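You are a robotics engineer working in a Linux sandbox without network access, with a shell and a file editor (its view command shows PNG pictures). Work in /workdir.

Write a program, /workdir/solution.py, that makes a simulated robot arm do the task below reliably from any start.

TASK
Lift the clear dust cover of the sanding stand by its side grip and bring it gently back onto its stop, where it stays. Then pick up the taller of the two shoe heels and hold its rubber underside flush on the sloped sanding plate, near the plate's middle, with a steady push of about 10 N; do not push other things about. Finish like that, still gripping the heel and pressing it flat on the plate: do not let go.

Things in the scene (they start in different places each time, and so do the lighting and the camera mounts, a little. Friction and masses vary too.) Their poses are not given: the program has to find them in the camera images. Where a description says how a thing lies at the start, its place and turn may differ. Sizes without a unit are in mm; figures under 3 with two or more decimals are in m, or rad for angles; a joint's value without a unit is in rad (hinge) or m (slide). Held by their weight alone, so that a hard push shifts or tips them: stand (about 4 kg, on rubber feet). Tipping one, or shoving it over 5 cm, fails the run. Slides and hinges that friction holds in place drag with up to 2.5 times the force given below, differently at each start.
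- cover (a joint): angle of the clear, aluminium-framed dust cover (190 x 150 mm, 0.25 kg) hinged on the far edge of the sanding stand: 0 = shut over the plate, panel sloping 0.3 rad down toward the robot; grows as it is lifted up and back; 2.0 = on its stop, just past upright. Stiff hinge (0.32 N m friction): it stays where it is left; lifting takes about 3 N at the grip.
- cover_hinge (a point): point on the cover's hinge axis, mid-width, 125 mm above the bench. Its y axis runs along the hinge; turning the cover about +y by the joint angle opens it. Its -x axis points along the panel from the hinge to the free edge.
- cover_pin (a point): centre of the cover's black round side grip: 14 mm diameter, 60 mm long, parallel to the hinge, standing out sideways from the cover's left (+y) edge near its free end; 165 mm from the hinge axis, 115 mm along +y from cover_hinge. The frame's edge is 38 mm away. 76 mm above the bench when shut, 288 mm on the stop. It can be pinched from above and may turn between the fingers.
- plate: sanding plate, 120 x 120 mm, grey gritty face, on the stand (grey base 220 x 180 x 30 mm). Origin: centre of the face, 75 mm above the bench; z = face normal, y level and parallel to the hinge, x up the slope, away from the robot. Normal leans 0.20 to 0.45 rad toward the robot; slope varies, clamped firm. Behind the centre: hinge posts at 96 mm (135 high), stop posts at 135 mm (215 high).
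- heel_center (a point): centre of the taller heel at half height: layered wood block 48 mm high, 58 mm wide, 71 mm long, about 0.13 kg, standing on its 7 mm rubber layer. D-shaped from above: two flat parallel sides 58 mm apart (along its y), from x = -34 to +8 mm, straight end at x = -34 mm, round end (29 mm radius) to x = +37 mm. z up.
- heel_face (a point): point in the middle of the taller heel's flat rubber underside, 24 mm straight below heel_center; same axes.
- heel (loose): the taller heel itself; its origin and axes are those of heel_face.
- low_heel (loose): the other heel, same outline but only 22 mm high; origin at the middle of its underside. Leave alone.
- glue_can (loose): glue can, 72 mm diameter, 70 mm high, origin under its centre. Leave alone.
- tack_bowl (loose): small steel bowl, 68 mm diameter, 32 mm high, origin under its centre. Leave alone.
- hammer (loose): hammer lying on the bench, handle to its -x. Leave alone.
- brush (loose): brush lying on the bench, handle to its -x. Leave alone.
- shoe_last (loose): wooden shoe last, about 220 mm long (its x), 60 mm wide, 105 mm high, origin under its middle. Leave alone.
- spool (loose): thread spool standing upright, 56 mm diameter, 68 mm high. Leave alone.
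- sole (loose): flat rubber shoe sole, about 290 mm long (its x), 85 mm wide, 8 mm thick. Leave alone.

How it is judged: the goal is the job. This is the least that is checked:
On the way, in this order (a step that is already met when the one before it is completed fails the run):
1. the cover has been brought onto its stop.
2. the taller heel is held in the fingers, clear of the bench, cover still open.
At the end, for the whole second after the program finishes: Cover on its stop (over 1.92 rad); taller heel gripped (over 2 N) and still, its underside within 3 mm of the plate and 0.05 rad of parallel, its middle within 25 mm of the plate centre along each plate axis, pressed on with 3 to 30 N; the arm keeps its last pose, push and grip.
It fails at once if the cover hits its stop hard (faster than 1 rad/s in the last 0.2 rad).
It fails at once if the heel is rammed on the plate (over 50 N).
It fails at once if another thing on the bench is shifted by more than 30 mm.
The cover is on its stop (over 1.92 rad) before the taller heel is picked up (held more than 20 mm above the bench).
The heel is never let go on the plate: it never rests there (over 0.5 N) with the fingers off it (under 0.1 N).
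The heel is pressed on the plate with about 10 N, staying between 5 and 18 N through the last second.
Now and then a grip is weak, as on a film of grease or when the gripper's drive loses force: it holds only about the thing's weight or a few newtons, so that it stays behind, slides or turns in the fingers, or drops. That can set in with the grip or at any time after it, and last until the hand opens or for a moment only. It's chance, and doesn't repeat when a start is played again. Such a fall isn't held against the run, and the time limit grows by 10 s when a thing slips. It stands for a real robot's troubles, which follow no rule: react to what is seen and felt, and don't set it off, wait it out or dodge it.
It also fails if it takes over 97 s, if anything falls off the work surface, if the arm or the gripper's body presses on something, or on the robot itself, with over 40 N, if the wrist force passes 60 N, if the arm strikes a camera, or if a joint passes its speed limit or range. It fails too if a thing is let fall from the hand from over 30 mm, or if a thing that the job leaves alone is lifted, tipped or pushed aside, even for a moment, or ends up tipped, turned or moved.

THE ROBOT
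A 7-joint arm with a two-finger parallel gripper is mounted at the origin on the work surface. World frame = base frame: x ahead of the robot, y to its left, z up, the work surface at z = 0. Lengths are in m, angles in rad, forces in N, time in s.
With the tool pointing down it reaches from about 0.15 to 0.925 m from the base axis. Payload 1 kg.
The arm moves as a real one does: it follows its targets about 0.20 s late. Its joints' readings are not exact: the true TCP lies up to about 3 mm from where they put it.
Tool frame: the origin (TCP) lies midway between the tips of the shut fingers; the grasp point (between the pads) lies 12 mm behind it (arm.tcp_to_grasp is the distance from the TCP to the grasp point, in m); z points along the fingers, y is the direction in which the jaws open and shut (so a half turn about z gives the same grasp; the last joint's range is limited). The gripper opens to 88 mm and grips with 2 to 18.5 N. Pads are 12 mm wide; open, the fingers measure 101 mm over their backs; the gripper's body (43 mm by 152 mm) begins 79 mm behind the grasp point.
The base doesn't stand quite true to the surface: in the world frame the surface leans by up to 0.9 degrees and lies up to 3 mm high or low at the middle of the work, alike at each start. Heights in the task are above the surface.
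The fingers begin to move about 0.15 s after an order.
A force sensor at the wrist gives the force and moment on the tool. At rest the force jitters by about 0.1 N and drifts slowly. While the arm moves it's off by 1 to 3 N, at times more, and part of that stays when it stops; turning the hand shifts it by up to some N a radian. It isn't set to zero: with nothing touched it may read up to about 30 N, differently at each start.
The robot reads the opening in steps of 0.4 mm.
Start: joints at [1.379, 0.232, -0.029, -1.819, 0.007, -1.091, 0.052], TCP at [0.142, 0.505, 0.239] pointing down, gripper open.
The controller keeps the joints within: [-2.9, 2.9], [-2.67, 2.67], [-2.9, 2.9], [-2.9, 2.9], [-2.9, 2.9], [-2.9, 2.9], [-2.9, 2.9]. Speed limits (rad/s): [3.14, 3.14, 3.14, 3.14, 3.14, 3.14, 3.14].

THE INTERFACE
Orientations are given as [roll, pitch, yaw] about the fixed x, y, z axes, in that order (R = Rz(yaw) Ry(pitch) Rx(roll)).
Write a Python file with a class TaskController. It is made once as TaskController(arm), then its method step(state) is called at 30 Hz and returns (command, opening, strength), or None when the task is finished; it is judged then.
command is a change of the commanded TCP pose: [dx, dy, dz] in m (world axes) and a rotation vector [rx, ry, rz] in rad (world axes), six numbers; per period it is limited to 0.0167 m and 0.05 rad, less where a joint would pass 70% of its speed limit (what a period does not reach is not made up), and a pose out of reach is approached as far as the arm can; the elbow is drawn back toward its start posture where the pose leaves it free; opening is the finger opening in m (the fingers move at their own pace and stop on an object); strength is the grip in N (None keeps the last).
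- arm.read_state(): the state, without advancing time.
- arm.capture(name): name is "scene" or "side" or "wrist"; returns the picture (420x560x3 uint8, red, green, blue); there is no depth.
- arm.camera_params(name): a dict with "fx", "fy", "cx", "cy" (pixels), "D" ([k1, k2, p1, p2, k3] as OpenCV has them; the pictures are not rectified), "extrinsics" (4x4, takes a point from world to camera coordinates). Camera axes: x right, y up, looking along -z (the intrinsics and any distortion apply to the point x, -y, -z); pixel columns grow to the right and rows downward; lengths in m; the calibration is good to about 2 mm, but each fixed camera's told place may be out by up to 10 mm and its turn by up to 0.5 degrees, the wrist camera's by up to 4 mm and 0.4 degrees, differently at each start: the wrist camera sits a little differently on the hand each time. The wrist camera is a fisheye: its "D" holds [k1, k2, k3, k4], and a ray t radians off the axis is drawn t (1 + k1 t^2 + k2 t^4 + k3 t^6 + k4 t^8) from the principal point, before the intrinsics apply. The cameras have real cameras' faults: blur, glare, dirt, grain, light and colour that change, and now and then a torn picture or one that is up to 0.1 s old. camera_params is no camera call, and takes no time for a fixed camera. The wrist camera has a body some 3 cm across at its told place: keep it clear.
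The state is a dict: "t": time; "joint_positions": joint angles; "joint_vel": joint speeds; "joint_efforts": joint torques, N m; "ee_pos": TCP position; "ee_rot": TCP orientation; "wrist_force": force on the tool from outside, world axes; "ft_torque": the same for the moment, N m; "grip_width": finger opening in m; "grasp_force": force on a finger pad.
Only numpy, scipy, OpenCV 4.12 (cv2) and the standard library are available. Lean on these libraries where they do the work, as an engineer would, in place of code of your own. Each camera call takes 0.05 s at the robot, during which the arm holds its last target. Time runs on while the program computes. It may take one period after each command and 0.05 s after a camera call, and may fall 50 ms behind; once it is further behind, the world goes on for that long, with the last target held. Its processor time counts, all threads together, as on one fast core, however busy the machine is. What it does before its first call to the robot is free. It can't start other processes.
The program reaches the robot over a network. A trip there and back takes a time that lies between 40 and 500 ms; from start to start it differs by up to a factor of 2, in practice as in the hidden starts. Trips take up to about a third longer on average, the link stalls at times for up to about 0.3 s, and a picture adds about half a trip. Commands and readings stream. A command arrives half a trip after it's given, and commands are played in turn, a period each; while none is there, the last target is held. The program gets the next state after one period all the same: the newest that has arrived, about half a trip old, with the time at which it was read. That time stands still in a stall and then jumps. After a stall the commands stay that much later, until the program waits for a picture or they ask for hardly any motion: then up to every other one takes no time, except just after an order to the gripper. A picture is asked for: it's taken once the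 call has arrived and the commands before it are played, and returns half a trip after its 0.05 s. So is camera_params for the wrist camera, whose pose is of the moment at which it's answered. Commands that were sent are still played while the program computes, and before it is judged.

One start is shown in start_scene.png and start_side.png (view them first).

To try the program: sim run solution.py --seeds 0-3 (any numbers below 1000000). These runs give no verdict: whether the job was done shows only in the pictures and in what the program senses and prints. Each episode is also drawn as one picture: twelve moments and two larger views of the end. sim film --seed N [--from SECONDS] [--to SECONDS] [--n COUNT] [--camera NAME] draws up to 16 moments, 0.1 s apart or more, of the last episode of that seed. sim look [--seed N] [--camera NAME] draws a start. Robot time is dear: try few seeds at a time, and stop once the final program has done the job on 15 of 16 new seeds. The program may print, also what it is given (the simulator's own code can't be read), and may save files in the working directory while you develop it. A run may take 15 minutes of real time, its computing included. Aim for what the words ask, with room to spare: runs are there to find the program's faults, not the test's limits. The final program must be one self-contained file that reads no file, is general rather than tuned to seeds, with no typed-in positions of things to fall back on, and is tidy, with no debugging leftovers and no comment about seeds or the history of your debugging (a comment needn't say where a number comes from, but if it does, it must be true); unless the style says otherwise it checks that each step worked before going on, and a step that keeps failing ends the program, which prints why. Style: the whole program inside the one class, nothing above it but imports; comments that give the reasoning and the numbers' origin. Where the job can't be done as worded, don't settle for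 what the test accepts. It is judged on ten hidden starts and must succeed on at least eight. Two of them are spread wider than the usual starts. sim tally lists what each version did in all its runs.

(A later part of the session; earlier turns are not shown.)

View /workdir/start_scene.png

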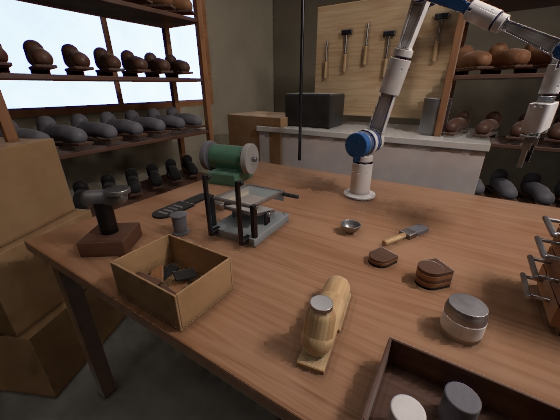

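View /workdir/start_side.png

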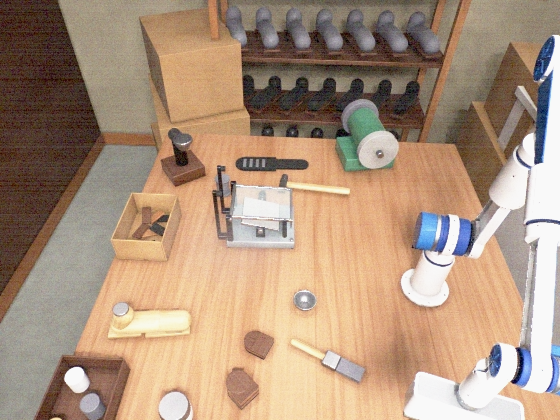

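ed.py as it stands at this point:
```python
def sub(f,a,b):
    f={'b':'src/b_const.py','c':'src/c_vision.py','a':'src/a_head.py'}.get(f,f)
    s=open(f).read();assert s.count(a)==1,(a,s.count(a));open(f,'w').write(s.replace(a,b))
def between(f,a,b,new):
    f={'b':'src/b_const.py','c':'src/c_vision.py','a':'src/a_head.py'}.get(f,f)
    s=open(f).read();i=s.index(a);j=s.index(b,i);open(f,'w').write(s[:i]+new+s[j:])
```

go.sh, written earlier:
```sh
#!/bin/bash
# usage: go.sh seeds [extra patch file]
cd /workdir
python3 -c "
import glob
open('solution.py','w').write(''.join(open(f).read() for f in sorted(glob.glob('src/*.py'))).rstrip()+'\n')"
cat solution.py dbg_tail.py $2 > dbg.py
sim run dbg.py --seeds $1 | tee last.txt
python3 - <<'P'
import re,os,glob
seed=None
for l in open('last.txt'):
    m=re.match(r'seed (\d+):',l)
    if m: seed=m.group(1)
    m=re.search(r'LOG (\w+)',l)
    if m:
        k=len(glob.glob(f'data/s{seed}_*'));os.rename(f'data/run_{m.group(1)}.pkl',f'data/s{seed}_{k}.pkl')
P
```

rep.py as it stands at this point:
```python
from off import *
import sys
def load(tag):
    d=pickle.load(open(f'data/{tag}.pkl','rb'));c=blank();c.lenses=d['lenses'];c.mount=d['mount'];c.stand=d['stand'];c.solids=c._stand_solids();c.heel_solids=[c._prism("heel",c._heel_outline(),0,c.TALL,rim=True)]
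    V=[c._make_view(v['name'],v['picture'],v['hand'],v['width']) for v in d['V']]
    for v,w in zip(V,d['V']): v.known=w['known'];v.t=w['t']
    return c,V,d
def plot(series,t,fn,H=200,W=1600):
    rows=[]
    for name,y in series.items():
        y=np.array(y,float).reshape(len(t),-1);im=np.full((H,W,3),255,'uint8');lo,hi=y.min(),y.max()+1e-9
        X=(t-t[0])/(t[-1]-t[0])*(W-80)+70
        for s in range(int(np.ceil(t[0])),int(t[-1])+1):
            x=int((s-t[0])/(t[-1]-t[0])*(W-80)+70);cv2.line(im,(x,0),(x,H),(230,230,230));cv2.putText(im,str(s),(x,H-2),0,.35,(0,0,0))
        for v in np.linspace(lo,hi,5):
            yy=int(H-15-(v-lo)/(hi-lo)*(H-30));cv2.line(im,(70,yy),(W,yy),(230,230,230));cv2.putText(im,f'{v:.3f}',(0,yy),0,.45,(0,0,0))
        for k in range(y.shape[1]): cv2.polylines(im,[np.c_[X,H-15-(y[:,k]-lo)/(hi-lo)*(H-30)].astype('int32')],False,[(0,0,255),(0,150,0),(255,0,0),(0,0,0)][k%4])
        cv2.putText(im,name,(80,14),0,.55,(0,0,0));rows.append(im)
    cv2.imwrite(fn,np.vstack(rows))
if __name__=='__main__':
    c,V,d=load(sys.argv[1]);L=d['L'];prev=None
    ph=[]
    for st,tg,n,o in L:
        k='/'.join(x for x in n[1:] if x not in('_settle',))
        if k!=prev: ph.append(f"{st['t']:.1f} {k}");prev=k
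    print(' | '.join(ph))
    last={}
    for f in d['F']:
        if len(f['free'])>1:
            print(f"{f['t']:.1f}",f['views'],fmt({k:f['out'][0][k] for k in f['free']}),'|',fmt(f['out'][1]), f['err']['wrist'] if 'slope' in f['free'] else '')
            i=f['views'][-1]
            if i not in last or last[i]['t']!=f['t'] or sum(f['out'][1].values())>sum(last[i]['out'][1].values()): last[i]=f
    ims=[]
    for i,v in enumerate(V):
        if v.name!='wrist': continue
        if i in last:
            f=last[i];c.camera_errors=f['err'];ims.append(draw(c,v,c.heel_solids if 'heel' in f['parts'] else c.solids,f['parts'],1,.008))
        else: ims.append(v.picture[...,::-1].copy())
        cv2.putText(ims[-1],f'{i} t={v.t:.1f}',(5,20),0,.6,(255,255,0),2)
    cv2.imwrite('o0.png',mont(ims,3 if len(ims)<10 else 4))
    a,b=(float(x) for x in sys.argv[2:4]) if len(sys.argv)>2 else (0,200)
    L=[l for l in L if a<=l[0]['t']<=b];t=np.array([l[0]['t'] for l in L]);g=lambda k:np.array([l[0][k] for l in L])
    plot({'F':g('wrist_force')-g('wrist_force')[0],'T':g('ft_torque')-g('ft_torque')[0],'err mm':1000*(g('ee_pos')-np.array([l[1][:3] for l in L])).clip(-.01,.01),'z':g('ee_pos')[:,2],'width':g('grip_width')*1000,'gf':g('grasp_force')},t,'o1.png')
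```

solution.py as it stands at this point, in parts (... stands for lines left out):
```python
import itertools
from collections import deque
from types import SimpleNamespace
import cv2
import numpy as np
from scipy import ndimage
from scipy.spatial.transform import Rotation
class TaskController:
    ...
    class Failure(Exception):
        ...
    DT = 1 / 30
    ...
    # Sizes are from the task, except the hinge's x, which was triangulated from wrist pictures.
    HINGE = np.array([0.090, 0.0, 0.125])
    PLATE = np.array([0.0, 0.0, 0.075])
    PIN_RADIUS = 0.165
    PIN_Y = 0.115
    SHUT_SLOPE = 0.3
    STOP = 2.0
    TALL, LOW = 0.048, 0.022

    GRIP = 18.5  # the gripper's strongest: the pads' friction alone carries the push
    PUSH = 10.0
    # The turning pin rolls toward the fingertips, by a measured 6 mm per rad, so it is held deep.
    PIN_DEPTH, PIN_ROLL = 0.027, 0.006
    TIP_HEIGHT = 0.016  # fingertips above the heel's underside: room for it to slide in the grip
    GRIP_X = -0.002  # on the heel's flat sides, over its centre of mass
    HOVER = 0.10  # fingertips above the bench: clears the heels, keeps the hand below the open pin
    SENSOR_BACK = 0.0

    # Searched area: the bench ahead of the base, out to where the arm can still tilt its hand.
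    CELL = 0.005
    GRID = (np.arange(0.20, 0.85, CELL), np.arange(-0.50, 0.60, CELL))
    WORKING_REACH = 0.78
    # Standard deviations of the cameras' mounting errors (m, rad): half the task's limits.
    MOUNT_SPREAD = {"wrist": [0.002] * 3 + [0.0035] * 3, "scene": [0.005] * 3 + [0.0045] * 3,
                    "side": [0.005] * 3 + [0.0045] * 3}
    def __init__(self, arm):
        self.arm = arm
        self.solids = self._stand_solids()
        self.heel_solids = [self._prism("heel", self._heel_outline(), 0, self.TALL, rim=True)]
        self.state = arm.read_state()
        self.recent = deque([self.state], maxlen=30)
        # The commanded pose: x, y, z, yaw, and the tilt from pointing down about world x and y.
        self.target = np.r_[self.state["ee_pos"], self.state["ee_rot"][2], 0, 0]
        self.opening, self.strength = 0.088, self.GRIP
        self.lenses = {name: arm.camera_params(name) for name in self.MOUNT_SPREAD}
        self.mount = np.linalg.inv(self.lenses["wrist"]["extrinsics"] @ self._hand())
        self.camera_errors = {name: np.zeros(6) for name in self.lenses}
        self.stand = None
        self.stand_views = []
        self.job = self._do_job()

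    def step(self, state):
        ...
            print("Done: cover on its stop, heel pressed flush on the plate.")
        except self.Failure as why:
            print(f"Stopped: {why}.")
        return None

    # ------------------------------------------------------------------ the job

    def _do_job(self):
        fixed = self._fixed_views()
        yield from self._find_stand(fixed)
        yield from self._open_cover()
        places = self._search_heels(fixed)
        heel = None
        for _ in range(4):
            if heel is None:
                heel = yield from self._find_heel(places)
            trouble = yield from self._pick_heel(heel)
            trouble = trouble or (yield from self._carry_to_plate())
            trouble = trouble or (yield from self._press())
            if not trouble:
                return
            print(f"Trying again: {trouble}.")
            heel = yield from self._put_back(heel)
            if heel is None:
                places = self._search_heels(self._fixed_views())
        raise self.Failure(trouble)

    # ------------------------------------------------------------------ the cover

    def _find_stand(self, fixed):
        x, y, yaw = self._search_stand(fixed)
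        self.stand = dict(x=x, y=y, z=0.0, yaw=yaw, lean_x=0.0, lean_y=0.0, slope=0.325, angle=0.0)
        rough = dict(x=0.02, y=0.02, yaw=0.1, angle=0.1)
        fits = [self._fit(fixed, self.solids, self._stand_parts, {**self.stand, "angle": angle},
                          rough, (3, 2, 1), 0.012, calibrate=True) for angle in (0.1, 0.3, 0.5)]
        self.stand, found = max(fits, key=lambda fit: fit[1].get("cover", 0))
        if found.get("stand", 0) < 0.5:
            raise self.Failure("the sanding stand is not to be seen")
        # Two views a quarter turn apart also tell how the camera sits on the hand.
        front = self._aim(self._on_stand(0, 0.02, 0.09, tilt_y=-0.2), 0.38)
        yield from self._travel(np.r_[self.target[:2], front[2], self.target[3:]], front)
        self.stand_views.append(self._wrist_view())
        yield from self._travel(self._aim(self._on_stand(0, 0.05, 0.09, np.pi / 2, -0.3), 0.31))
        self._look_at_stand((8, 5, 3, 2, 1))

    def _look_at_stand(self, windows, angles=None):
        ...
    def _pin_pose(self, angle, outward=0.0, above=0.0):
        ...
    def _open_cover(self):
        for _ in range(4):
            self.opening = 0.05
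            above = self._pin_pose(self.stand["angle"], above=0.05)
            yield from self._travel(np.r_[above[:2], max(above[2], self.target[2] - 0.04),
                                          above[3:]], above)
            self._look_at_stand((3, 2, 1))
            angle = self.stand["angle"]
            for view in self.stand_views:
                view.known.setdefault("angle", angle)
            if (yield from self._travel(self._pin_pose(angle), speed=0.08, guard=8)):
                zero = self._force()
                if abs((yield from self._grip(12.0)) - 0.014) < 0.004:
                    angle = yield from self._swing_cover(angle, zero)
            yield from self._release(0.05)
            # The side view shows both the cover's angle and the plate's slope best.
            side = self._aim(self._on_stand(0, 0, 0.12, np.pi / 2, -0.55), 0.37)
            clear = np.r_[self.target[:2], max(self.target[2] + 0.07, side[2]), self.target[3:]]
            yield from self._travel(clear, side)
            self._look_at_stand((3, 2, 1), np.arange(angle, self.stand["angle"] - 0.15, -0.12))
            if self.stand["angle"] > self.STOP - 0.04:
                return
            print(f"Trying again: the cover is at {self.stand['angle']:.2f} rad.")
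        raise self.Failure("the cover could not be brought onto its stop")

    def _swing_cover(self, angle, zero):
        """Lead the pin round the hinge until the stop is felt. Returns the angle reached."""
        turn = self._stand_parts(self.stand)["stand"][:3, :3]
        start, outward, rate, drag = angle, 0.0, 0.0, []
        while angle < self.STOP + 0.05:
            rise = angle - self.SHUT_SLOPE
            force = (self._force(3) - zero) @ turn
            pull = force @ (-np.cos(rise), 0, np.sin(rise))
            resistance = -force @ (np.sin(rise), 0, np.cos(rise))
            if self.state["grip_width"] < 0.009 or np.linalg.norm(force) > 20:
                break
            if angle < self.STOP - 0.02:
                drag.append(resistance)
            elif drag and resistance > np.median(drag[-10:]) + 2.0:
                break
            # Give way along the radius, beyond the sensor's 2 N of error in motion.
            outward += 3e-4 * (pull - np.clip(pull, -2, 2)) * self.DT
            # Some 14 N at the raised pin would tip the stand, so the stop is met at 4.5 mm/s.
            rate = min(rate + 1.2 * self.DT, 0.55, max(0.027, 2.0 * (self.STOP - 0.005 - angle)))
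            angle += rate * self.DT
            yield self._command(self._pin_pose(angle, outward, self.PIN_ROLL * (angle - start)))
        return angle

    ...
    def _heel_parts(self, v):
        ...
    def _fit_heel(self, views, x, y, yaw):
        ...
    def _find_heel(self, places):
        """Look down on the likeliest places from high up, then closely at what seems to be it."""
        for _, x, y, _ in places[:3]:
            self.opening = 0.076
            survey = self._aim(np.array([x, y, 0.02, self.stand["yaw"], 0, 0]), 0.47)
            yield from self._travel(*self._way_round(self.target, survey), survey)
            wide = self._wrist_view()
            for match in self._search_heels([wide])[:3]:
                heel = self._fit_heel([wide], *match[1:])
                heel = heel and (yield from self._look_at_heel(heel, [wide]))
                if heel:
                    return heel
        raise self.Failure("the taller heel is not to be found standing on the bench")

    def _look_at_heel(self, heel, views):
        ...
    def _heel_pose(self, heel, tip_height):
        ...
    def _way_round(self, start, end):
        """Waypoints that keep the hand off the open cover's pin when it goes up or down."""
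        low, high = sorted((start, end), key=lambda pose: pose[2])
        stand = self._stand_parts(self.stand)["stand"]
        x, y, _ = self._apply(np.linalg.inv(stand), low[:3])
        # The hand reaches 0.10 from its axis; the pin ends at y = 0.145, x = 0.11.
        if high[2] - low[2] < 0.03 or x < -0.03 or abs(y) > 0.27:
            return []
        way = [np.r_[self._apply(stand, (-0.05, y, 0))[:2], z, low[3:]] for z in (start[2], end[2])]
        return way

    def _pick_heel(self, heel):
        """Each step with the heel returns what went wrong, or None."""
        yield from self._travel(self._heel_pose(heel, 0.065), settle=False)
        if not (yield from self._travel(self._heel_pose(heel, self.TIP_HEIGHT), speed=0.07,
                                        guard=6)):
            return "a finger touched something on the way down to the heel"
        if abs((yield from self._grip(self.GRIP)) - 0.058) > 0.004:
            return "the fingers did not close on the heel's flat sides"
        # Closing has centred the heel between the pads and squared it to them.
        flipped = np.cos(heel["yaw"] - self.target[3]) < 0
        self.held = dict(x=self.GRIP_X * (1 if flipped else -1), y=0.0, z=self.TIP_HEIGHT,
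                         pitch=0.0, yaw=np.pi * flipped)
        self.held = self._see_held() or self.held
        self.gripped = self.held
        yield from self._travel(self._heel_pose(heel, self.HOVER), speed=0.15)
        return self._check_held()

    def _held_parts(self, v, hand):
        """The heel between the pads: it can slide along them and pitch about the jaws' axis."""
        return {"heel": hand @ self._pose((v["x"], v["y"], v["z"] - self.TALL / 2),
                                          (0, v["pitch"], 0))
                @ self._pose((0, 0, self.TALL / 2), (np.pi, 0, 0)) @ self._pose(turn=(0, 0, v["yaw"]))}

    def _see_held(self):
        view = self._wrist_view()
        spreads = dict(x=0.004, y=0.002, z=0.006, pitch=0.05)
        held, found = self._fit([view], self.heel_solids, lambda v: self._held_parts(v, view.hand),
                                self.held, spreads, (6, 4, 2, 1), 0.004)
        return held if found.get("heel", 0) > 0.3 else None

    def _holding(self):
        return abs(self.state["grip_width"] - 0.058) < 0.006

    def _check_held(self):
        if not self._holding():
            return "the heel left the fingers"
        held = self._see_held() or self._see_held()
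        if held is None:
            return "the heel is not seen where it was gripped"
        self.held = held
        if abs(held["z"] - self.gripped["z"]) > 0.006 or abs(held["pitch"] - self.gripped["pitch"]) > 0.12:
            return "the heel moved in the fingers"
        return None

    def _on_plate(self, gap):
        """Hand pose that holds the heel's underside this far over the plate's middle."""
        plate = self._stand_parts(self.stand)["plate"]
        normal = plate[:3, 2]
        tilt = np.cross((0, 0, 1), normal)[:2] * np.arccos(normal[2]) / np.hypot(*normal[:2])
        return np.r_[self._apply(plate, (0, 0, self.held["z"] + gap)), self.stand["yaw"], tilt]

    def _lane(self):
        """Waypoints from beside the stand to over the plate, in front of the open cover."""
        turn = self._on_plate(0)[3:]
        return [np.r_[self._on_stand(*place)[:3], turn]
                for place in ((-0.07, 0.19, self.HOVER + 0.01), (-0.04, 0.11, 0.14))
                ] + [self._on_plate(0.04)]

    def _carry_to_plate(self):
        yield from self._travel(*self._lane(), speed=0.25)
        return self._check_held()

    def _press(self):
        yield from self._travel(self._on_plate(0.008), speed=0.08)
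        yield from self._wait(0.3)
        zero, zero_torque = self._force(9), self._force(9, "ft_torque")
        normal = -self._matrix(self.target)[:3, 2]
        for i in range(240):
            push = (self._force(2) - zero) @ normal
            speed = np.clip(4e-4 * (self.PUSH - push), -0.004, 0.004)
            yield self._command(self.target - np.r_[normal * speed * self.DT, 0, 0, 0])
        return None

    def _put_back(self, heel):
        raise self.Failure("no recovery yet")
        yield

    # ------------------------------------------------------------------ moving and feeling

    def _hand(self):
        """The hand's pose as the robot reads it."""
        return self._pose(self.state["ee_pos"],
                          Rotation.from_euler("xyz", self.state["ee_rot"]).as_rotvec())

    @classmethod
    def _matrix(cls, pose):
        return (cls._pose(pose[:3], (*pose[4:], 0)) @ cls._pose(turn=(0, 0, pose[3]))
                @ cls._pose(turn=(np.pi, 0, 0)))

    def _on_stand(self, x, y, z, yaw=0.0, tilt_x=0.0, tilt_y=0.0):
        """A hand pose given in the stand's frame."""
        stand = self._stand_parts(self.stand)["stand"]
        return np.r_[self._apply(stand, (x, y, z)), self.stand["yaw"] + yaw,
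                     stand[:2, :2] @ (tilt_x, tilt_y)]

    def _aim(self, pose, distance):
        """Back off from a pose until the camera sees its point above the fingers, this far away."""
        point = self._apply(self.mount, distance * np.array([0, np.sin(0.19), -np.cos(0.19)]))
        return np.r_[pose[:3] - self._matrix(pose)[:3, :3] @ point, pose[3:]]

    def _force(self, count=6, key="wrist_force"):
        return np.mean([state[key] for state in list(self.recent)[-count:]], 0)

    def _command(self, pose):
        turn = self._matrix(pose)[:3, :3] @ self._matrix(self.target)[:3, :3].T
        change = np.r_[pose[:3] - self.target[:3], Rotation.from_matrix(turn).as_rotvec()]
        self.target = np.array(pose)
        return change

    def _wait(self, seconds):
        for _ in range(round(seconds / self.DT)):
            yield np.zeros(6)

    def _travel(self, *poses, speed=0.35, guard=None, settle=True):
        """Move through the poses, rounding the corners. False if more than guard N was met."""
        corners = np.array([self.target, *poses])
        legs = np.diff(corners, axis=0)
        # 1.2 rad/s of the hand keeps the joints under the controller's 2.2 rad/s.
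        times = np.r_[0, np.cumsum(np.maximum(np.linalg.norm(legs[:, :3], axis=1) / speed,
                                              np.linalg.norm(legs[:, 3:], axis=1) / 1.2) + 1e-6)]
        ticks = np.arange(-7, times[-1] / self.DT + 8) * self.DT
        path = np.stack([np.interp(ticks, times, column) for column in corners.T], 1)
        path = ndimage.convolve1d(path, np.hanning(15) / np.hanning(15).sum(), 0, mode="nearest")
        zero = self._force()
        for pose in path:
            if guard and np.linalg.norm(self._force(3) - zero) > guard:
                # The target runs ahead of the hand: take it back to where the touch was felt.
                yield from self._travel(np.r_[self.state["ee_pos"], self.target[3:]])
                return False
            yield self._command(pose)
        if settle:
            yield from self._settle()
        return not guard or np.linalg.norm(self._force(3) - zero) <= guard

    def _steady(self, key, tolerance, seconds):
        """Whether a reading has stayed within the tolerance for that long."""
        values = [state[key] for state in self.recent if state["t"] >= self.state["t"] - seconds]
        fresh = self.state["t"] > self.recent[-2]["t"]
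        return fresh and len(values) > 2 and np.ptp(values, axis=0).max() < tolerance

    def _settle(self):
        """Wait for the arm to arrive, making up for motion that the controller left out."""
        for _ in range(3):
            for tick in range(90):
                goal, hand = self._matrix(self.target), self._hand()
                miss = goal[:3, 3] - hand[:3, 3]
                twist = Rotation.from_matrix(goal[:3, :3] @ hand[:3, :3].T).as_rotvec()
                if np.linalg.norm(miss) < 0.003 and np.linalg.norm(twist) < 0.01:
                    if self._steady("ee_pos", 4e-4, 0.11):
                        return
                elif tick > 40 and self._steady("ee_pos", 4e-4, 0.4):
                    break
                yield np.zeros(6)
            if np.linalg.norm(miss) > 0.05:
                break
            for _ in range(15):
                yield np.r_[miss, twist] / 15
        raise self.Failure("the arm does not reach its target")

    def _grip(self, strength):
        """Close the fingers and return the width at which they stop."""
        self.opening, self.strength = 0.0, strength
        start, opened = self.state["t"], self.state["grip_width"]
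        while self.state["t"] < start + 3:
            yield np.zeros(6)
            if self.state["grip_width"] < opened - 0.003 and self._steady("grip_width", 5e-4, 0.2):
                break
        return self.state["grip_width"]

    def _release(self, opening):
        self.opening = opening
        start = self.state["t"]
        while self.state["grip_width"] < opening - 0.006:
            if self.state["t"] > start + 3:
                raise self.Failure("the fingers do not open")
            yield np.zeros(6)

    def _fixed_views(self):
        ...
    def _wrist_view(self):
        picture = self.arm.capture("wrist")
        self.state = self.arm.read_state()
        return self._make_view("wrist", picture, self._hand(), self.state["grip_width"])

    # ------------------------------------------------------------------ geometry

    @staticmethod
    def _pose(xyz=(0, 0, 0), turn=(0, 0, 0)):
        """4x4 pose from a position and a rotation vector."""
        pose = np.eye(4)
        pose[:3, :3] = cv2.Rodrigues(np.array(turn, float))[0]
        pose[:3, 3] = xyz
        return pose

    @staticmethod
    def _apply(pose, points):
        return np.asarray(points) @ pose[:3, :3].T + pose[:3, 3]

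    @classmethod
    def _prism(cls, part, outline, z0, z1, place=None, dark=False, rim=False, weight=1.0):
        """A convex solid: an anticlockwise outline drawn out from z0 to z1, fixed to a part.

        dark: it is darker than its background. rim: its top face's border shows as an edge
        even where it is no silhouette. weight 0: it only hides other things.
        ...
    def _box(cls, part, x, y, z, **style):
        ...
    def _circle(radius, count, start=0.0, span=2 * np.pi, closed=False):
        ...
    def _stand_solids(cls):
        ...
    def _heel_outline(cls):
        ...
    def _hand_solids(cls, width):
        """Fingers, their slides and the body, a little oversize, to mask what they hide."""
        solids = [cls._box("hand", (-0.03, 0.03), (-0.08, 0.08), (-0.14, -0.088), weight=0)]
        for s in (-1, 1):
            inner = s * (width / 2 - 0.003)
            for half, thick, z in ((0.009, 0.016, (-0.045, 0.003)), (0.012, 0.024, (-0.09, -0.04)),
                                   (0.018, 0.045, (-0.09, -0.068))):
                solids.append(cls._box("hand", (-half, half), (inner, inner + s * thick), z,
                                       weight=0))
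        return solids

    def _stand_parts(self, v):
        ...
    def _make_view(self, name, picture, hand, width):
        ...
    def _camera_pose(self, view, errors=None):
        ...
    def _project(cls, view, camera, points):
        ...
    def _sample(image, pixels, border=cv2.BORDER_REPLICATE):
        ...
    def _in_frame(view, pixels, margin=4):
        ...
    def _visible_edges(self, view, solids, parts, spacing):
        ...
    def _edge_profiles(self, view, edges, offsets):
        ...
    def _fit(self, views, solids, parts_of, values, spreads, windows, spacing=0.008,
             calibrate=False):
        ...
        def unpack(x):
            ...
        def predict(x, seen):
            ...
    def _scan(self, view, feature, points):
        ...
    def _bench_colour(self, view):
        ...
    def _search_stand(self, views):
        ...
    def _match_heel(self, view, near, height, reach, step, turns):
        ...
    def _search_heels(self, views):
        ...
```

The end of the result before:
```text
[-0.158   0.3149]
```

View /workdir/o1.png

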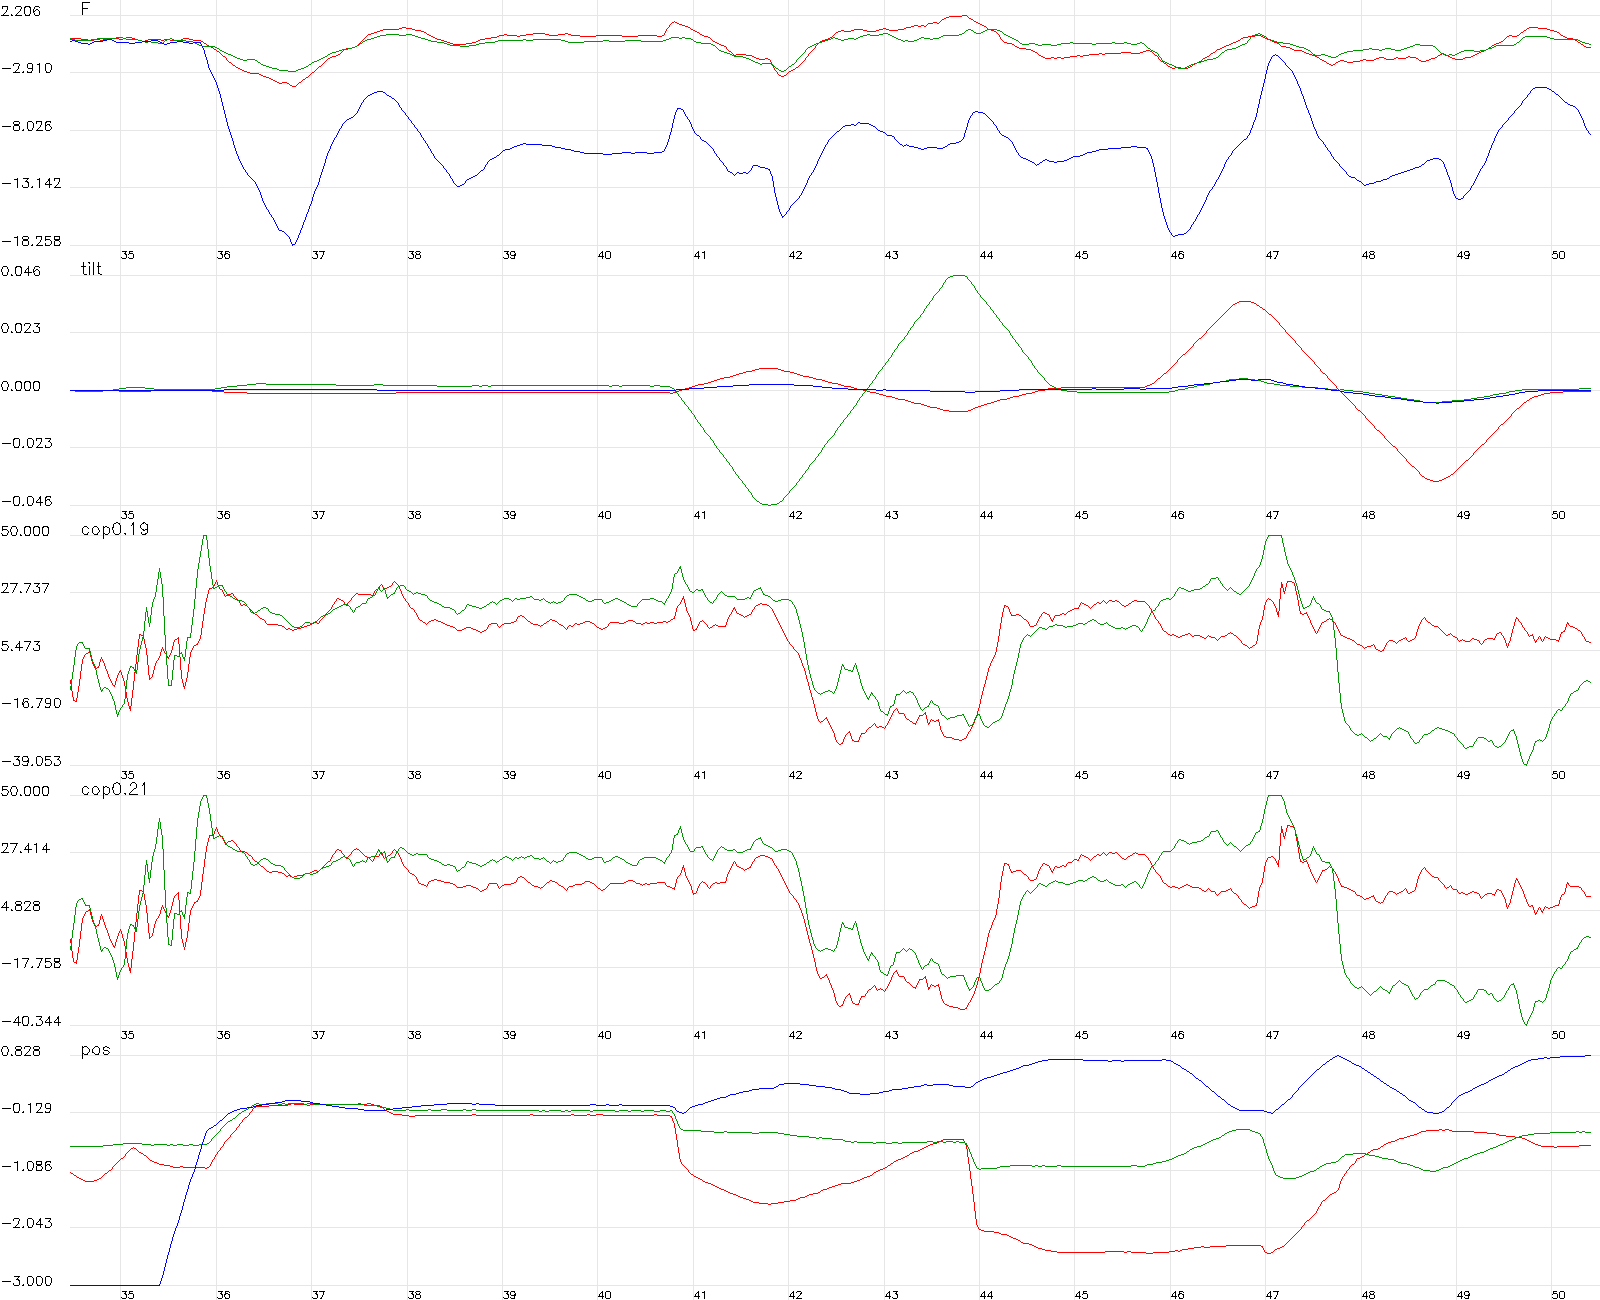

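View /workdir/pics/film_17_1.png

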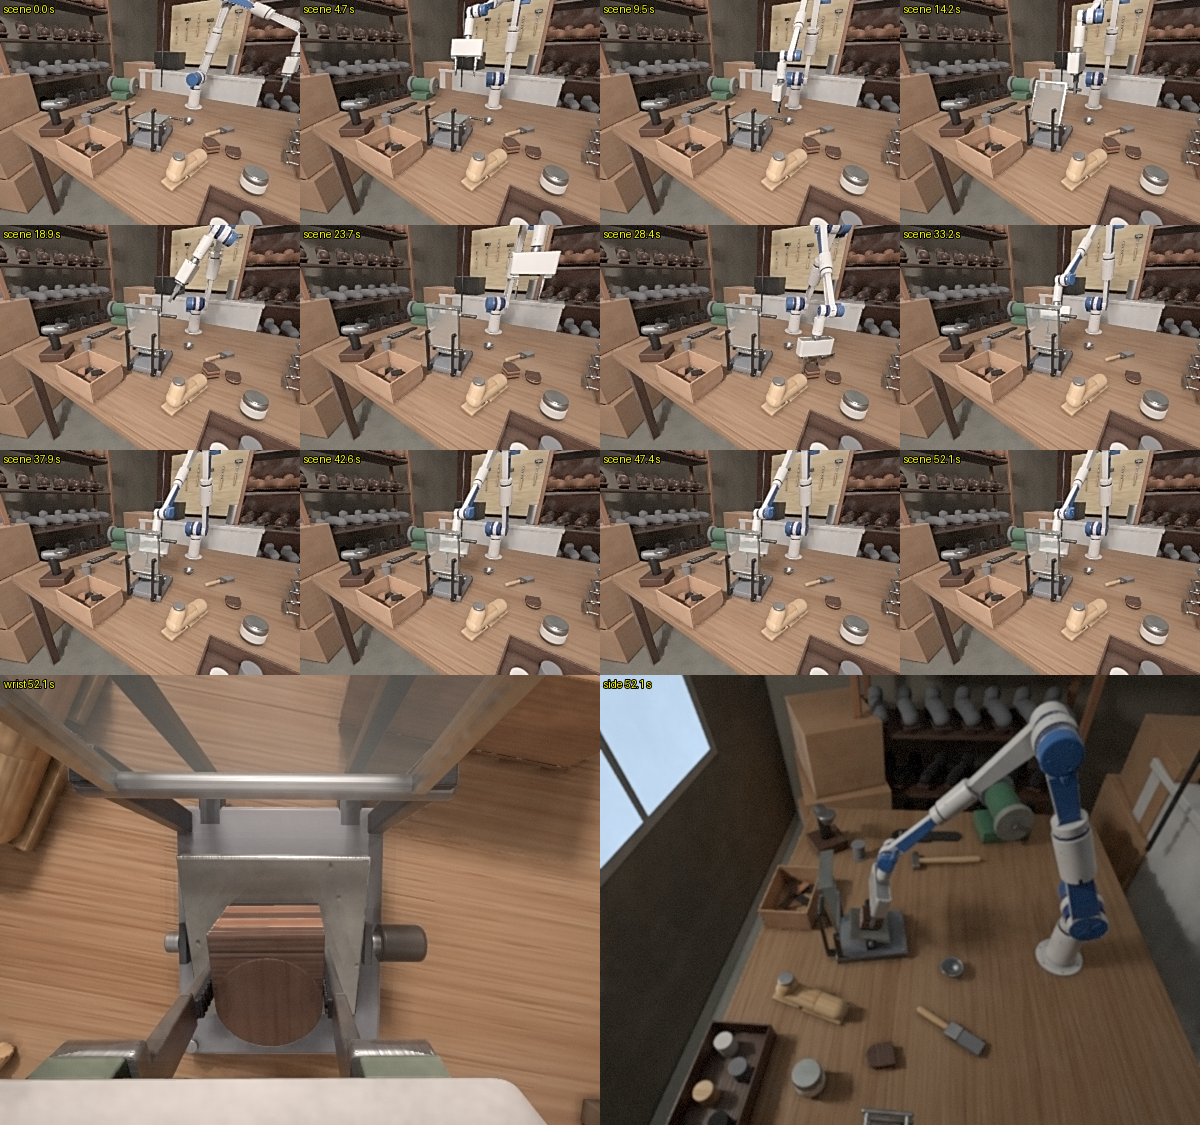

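```bash
cd /workdir; python3 - <<'E'
from ed import *
sub('c','(-0.03, 0.03), (-0.08, 0.08), (-0.14, -0.088)','(-0.022, 0.022), (-0.08, 0.08), (-0.14, -0.090)')
sub('b','    SENSOR_BACK = 0.0\n','    SENSOR_BACK = 0.174  # force sensor to fingertips, from the measured moment per sideways force\n')
between('b','    def _do_job','    # ------------------------------------------------------------------ the cover','''    def _do_job(self):
        fixed = self._fixed_views()
        yield from self._find_stand(fixed)
        yield from self._open_cover()
        heel = yield from self._find_heel([match[1:3] for match in self._search_heels(fixed)])
        for tries_left in reversed(range(4)):
            trouble = yield from self._pick_heel(heel)
            trouble = trouble or (yield from self._carry_to_plate())
            trouble = trouble or (yield from self._press())
            if not trouble:
                return
            if not tries_left:
                raise self.Failure(trouble)
            print(f"Trying again: {trouble}.")
            heel = yield from self._start_over(heel)

''')
sub('b','''            yield from self._travel(np.r_[above[:2], max(above[2], self.target[2] - 0.04),
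                                          above[3:]], above)''','''            yield from self._travel(self._raised(above, self.target[2]), above)''')
sub('b','np.r_[self.target[:2], front[2], self.target[3:]], front','self._raised(self.target, front[2]), front')
sub('b','''            clear = np.r_[self.target[:2], max(self.target[2] + 0.07, side[2]), self.target[3:]]
            yield from self._travel(clear, side)
''','''            yield from self._travel(self._raised(self.target, side[2] + 0.02), side)
''')
sub('b','self.STOP - 0.04:','self.STOP - 0.03:')
sub('b','''        start, outward, rate, drag = angle, 0.0, 0.0, []
''','''        start, outward, rate = angle, 0.0, 0.0
        drag = deque([5.0], maxlen=15)  # until measured: the stiffest hinge, 0.8 N m at the pin
''')
sub('b','''            if angle < self.STOP - 0.02:
                drag.append(resistance)
            elif drag and resistance > np.median(drag[-10:]) + 2.0:
''','''            if angle < self.STOP - 0.05:
                drag.append(resistance)
            elif resistance > np.median(drag) + 2.0:
''')
sub('b','for _, x, y, _ in places[:3]:','for x, y in places[:4]:')
between('b','    def _pick_heel','    # ------------------------------------------------------------------ moving and feeling','''    def _pick_heel(self, heel):
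        """This and the next steps return what went wrong, or None."""
        self.held = None
        yield from self._travel(self._heel_pose(heel, self.TALL + 0.01), speed=0.15, settle=False)
        if not (yield from self._travel(self._heel_pose(heel, self.TIP_HEIGHT), speed=0.025,
                                        guard=6)):
            return "a finger touched something on the way down to the heel"
        if abs((yield from self._grip(self.GRIP)) - self.WIDTH) > 0.004:
            return "the fingers did not close on the heel's flat sides"
        # Closing has centred the heel between the pads and squared it to them.
        flipped = np.cos(heel["yaw"] - self.target[3]) < 0
        self.held = dict(x=self.GRIP_X * (1 if flipped else -1), y=0.0, z=self.TIP_HEIGHT,
                         pitch=0.0, yaw=np.pi * flipped)
        self.held = self.gripped = self._see_held() or self.held
        # Checked at 15 mm, from where a heel that slips out still lands upright, then at the top.
        for height in (self.TIP_HEIGHT + 0.015, self.HOVER):
            yield from self._travel(self._heel_pose(heel, height), speed=0.12)
            trouble = self._check_held()
            if trouble:
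                return trouble
        return None

    def _held_parts(self, v, hand):
        """The heel between the pads: it can slide along them and pitch about the jaws' axis.

        v["z"] is how far its underside lies beyond the fingertips.
        """
        centre = self._pose((v["x"], v["y"], v["z"] - self.TALL / 2), (0, v["pitch"], 0))
        face = self._pose((0, 0, self.TALL / 2), (np.pi, 0, 0))
        return {"heel": hand @ centre @ face @ self._pose(turn=(0, 0, v["yaw"]))}

    def _see_held(self):
        """Where the wrist camera sees the heel in the fingers, or None."""
        view = self._wrist_view()

        def fit(slide, pitch):
            start = {**self.held, "z": self.held["z"] + slide, "pitch": self.held["pitch"] + pitch}
            held, found = self._fit([view], self.heel_solids,
                                    lambda v: self._held_parts(v, view.hand), start,
                                    dict(x=0.004, y=0.002, z=0.006, pitch=0.05), (6, 4, 2, 1), 0.004)
            return found.get("heel", 0), held

        score, held = fit(0, 0)
        if score < 0.6:
            others = itertools.product((-0.008, 0, 0.01, 0.02), (-0.3, 0, 0.3))
            score, held = max([(score + 0.05, held), *itertools.starmap(fit, others)],
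                              key=lambda result: result[0])
        return held if score > 0.4 else None

    def _holding(self):
        return abs(self.state["grip_width"] - self.WIDTH) < 0.006

    def _check_held(self):
        if not self._holding():
            return "the heel left the fingers"
        held = self._see_held() or self._see_held()
        if held is None:
            return "the heel is not seen where it was gripped"
        self.held = held
        if (abs(held["z"] - self.gripped["z"]) > 0.005
                or abs(held["pitch"] - self.gripped["pitch"]) > 0.12):
            return "the heel moved in the fingers"
        if self._force(3, "grasp_force") < self.GRIP / 3:
            return "the grip has lost its force"
        return None

    def _on_plate(self, gap):
        """Hand pose that holds the heel's underside this far over the plate's middle.

        The jaws lie along the plate's level axis, so that an error in the slope, the least
        certain angle, is one by which the heel can turn between the pads.
        """
        plate = self._stand_parts(self.stand)["plate"]
        normal = plate[:3, 2]
        tilt = np.cross((0, 0, 1), normal)[:2] * np.arccos(normal[2]) / np.hypot(*normal[:2])
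        return np.r_[self._apply(plate, (0, 0, self.held["z"] + gap)), self.stand["yaw"], tilt]

    def _lane(self):
        """Waypoints from beside the stand to over the plate, in front of the open cover."""
        over = self._on_plate(0.03)
        return [np.r_[self._on_stand(-0.07, 0.19, self.HOVER + 0.01)[:3], over[3:]],
                np.r_[self._on_stand(-0.04, 0.11, 0.135)[:3], over[3:]], over]

    def _carry_to_plate(self):
        self.carried = True
        yield from self._travel(*self._lane(), speed=0.25, watch=self._holding)
        return self._check_held()

    def _touch(self, speed, distance, zero):
        """Creep along the fingers until a touch is felt. False if there is none that far on."""
        forward = self._matrix(self.target)[:3, 2]
        for _ in range(round(distance / speed / self.DT)):
            if (zero - self._force(2)) @ forward > 1.5:
                return True
            yield self._command(self.target + np.r_[forward * speed * self.DT, 0, 0, 0])
        return False

    def _press(self):
        """Press with PUSH newtons, and rock the hand until the heel bears on its whole underside."""
        yield from self._travel(self._on_plate(0.008), speed=0.08)
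        yield from self._wait(0.4)
        zero, zero_moment = self._force(9), self._force(9, "ft_torque")
        # The contact gives a measured 5 N/mm and the arm answers 0.4 s late, so a creep of
        # 3.5 mm/s overshoots to about the wanted push.
        if not (yield from self._touch(0.0035, 0.022, zero)):
            return "the plate was not felt"
        touched = self.state["ee_pos"]
        yield from self._wait(0.5)
        rocked, side, rate = np.zeros(2), np.zeros(2), np.full(2, 0.02)
        calm = 0
        for _ in range(round(20 / self.DT)):
            turn = self._hand()[:3, :3]
            force = (self._force(4) - zero) @ turn
            moment = (self._force(4, "ft_torque") - zero_moment) @ turn
            push = -force[2]
            sunk = (self.state["ee_pos"] - touched) @ turn[:, 2]
            if not self._holding():
                return "the heel left the fingers"
            # Rocking down from an edge accounts for 35 mm per rad; the rest is the pads sliding.
            if sunk > 0.004 + 0.035 * np.abs(rocked).sum():
                self.held = {**self.held, "z": self.held["z"] - sunk}
                return "the heel slides in the fingers when pressed"
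            # The moment about the underside's middle, per push, is how far off centre it bears:
            # 29 mm or more on an edge, less only if it lies flat.
            lever = np.array([0, 0, self.SENSOR_BACK + self.held["z"]])
            off = (moment - np.cross(lever, force))[:2] / max(push, 1)
            rock = np.sign(off) * (np.abs(off) > 0.014) * (push > 6)
            # Flat is a window of only some 0.005 rad: rock slower each time it is overshot.
            rate[rock * side < 0] /= 3
            side = np.where(rock, rock, side)
            rocked += rock * rate * self.DT
            if np.any(np.abs(rocked) > (0.05, 0.2)):
                return "the heel does not come to lie flat"
            flat = (np.abs(off) < 0.02) | (rate < 0.001)
            calm = calm + 1 if flat.all() and abs(push - self.PUSH) < 0.8 else 0
            if calm > 30 and self._steady("wrist_force", 1.5, 0.6):
                return None
            # 0.16 mm/s per N closes the force loop at 0.8 per s, slow enough for that lag.
            advance = turn[:, 2] * 1.6e-4 * np.clip(self.PUSH - push, -15, 15)
            tilt = turn[:2, :2] @ (rock * rate)
            yield self._command(self.target + np.r_[advance, 0, tilt] * self.DT)
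        return "the push does not settle"

    def _start_over(self, heel):
        """Put the heel back where it stood, if it is still held, let go, and find it afresh."""
        carried, self.carried = self.carried, False
        if self.held and self._holding():
            if carried:
                # Never let go over the plate; gently, since the grip may be weak.
                yield from self._travel(*self._lane()[::-1], self._heel_pose(heel, self.HOVER),
                                        speed=0.2, watch=self._holding)
            if self._holding():
                yield from self._set_down(heel)
                carried = False
        lost_at = self.state["ee_pos"][:2]
        yield from self._release(self.APPROACH_OPENING)
        yield from self._travel(self._raised(self.target, self.HOVER), settle=False)
        seen = None if carried else (yield from self._look_at_heel(heel, []))
        if seen:
            return seen
        if carried:
            yield from self._travel(self._raised(self._lane()[0], self.target[2]))
        places = [match[1:3] for match in self._search_heels(self._fixed_views())]
        return (yield from self._find_heel([lost_at] + places))

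    def _set_down(self, heel):
        held = self._see_held()
        lowest = held["z"] + 0.037 * abs(np.sin(held["pitch"])) if held else self.TALL
        start = self._heel_pose(heel, lowest + 0.006)
        yield from self._travel(start, speed=0.12)
        yield from self._touch(0.008, lowest - 0.002, self._force())

''')
sub('b','self.opening = 0.076','self.opening = self.APPROACH_OPENING')
sub('b','    HOVER = 0.10','    APPROACH_OPENING = 0.076  # 9 mm to spare on each side, yet narrow enough to miss neighbours\n    HOVER = 0.10')
sub('a','    TALL, LOW = 0.048, 0.022','    TALL, LOW, WIDTH = 0.048, 0.022, 0.058')
sub('b','        self.stand_views = []\n','''        self.stand_views = []
        self.held = self.gripped = None  # the heel's place in the hand: now, and when gripped
        self.carried = False
''')
between('b','    def _travel','    def _steady','''    def _travel(self, *poses, speed=0.35, guard=None, watch=None, settle=True):
        """Move through the poses, rounding the corners.

        Stops short and returns False if the force changes by more than guard, or watch() fails.
        """
        corners = np.array([self.target, *poses])
        legs = np.diff(corners, axis=0)
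        # 1.2 rad/s of the hand keeps the joints under the controller's 2.2 rad/s.
        times = np.r_[0, np.cumsum(np.maximum(np.linalg.norm(legs[:, :3], axis=1) / speed,
                                              np.linalg.norm(legs[:, 3:], axis=1) / 1.2) + 1e-6)]
        ticks = np.arange(-7, times[-1] / self.DT + 8) * self.DT
        path = np.stack([np.interp(ticks, times, column) for column in corners.T], 1)
        path = ndimage.convolve1d(path, np.hanning(15) / np.hanning(15).sum(), 0, mode="nearest")
        zero = self._force()
        for command in itertools.chain(map(self._command, path), self._settle() if settle else ()):
            yield command
            touched = guard and np.linalg.norm(self._force(3) - zero) > guard
            if touched or (watch and not watch()):
                # The target runs ahead of the hand: take it back to just above where that was.
                yield from self._travel(np.r_[self.state["ee_pos"] + (0, 0, 0.005), self.target[3:]])
                return False
        return True

''')
sub('b','''    def _aim(self''','''    @staticmethod
    def _raised(pose, height):
        return np.r_[pose[:2], max(pose[2], height), pose[3:]]

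    def _aim(self''')
sub('b','''        way = [np.r_[self._apply(stand, (-0.05, y, 0))[:2], z, low[3:]] for z in (start[2], end[2])]
        return way''','''        shaft = self._apply(stand, (-0.05, y, 0))[:2]
        return [np.r_[shaft, z, low[3:]] for z in (start[2], end[2])]''')
E
cat >> dbg_tail.py <<'E'
    def _touch(s,speed,distance,zero):
        s.notes=dict(zero=zero,zt=s._force(9,'ft_torque'),t=s.state['t'])
        return (yield from super()._touch(speed,distance,zero))
E
cat > summ.py <<'E'
from rep import *
for tag in sys.argv[1:]:
    d=pickle.load(open(f'data/{tag}.pkl','rb'));L=d['L'];c=blank();N=d['notes'];s=d['stand']
    print(tag,f"T={L[-1][0]['t']:.1f}",'stand',np.array([s[k] for k in('x','y','z','yaw','lean_x','lean_y','slope','angle')]))
    F=[f for f in d['F'] if 'lean_x' in f['free']]
    print('   fits',*[f"a{f['out'][0]['angle']:.3f} s{f['out'][0]['slope']:.3f} "+'/'.join(f"{f['out'][1].get(k,0):.2f}" for k in('stand','cover','plate'))+' |' for f in F],'mount',np.round(F[-1]['err']['wrist']*1000,1))
    H={}
    for f in d['F']:
        if 'heel' in f['out'][1]:
            k=(f['views'][-1],round(f['start']['x'],4) if 'height' in f['free'] else 0)
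            if k not in H or f['out'][1]['heel']>H[k]['out'][1]['heel']: H[k]=f
    print('   heel',*[(f"h{f['out'][0]['height']*1000:.0f}({f['out'][0]['x']:.3f},{f['out'][0]['y']:.3f})" if 'height' in f['free'] else f"[x{f['out'][0]['x']*1000:.1f} z{f['out'][0]['z']*1000:.1f} p{f['out'][0]['pitch']:.2f}]")+f":{f['out'][1]['heel']:.2f}" for f in H.values()])
    i=[i for i,l in enumerate(L) if '_swing_cover' in l[2]]
    if i:
        g0=[k for k,l in enumerate(L) if '_grip' in l[2]][0];F0=np.mean([L[k][0]['wrist_force'] for k in range(g0-3,g0+2)],0)
        f=np.linalg.norm([L[k][0]['wrist_force']-F0 for k in range(i[0],min(i[-1]+14,len(L)))],axis=1);Si=np.linalg.inv(c._stand_parts(s)['stand']);q=c._apply(Si,L[i[-1]][1][:3])+[0,0,.016]-c.HINGE
        print(f"   swing max {f[:-25].max():.1f} stop {f[-25:].max():.1f} end cmd angle {np.arctan2(q[2],-q[0])+.3:.3f}",end='')
    X=[l for l in L if l[2][-1:]==['_press']]
    if X and N:
        R=hand(X[-1][0])[:3,:3];Fs=(np.array([l[0]['wrist_force'] for l in X])-N['zero'])@R;T=(np.array([l[0]['ft_torque'] for l in X[-20:]])-N['zt']).mean(0)@R;f=Fs[-20:].mean(0)
        n=c._stand_parts(s)['plate'][:3,:3]
        print(f"   press {X[-1][0]['t']-X[0][0]['t']:.1f}s peak {-Fs[:,2].min():.1f} F",np.round(f,1),'off mm',np.round((T-np.cross([0,0,.19],f))[:2]/-f[2]*1000),'tool axis in plate',(-R[:,2]@n)[:2],'face',np.round(c._apply(np.linalg.inv(c._stand_parts(s)['plate']),X[-1][0]['ee_pos']+R[:,2]*.016)*1000,1),'gf',round(X[-1][0]['grasp_force'],1),end='')
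    print()
E
./go.sh 0,2,3 ; python3 summ.py s0_0 s2_0 s3_0
```

```text
seed 0: ran (47.86 s, 1.68 s of it while the program computed)
  peaks (forces smoothed over 0.04 s; joint_speed as a share of its limit): {'wrist_N': 18.07, 'joint_speed': 0.44}
  printed:
    Done: cover on its stop, heel pressed flush on the plate.
    LOG 8453f4
seed 2: ran (43.66 s, 1.23 s of it while the program computed)
  peaks (forces smoothed over 0.04 s; joint_speed as a share of its limit): {'wrist_N': 13.81, 'joint_speed': 0.57}
  printed:
    Done: cover on its stop, heel pressed flush on the plate.
    LOG 5bd704
seed 3: ran (49.13 s, 1.29 s of it while the program computed)
  peaks (forces smoothed over 0.04 s; joint_speed as a share of its limit): {'wrist_N': 11.16, 'joint_speed': 0.43}
  printed:
    Done: cover on its stop, heel pressed flush on the plate.
    LOG 8f08ff
seed 0 drawn, picture: /workdir/pics/film_20_0.png
seed 2 drawn, picture: /workdir/pics/film_20_2.png
seed 3 drawn, picture: /workdir/pics/film_20_3.png
3 run
s0_0 T=46.4 stand [ 0.5527 -0.1175 -0.0031 -0.1951  0.0011  0.0087  0.4095  2.0091]
   fits a0.290 s0.400 0.44/0.55/0.06 | a0.283 s0.428 0.50/0.56/0.08 | a2.009 s0.409 0.53/0.56/0.15 | mount [ 0.   4.3 -0.8 -2.8 -0.2  4.3]
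   heel h53(0.500,0.269):0.50 h27(0.589,0.400):0.78 h52(0.428,0.562):0.47 h47(0.489,0.303):0.82 h43(0.488,0.301):0.77 [x3.1 z13.5 p0.00]:0.69 [x3.0 z13.6 p-0.00]:0.70 [x3.0 z13.4 p-0.00]:0.76 [x1.3 z15.3 p-0.04]:0.71
   swing max 9.8 stop 11.8 end cmd angle 2.005   press 3.7s peak 19.1 F [-1.5 -0.1 -9.7] off mm [-9.  1.] tool axis in plate [-0.0052 -0.0017] face [ 1.3 -0.2 -1.1] gf 18.5
s2_0 T=42.3 stand [ 0.4503 -0.297  -0.0026 -0.1616 -0.0021  0.0056  0.3238  2.0103]
   fits a0.235 s0.320 0.55/0.72/0.51 | a0.231 s0.319 0.58/0.72/0.50 | a2.010 s0.324 0.62/0.70/0.56 | mount [ 0.4  4.2  0.9 -2.3  4.7 14.1]
   heel h46(0.449,0.189):0.75 h44(0.447,0.187):0.76 [x3.7 z12.5 p0.01]:0.72 [x3.7 z12.5 p0.01]:0.80 [x3.6 z12.2 p0.00]:0.84 [x3.6 z12.8 p-0.02]:0.75
   swing max 8.7 stop 10.4 end cmd angle 2.018   press 2.8s peak 15.0 F [ -1.3  -1.8 -10.2] off mm [9. 1.] tool axis in plate [-0.0129 -0.0006] face [ 0.2 -0.5 -1.7] gf 18.5
s3_0 T=47.7 stand [ 0.5314 -0.2778 -0.0018  0.0302 -0.0029  0.0098  0.201   2.0096]
   fits a0.141 s0.212 0.59/0.73/0.52 | a0.142 s0.195 0.64/0.73/0.49 | a2.010 s0.201 0.66/0.72/0.61 | mount [ 0.9  1.9 -0.5 -2.7  3.5  8.4]
   heel h49(0.405,0.455):0.85 h47(0.405,0.451):0.69 [x2.4 z17.5 p-0.01]:0.83 [x2.4 z17.5 p-0.01]:0.83 [x2.3 z17.8 p-0.02]:0.83 [x0.9 z18.9 p-0.05]:0.74
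   swing max 8.8 stop 11.0 end cmd angle 2.011   press 5.1s peak 11.5 F [ -0.7  -0.7 -10.5] off mm [  1. -10.] tool axis in plate [-0.0193 -0.0009] face [ 0.7 -1.3  3.3] gf 18.5
```

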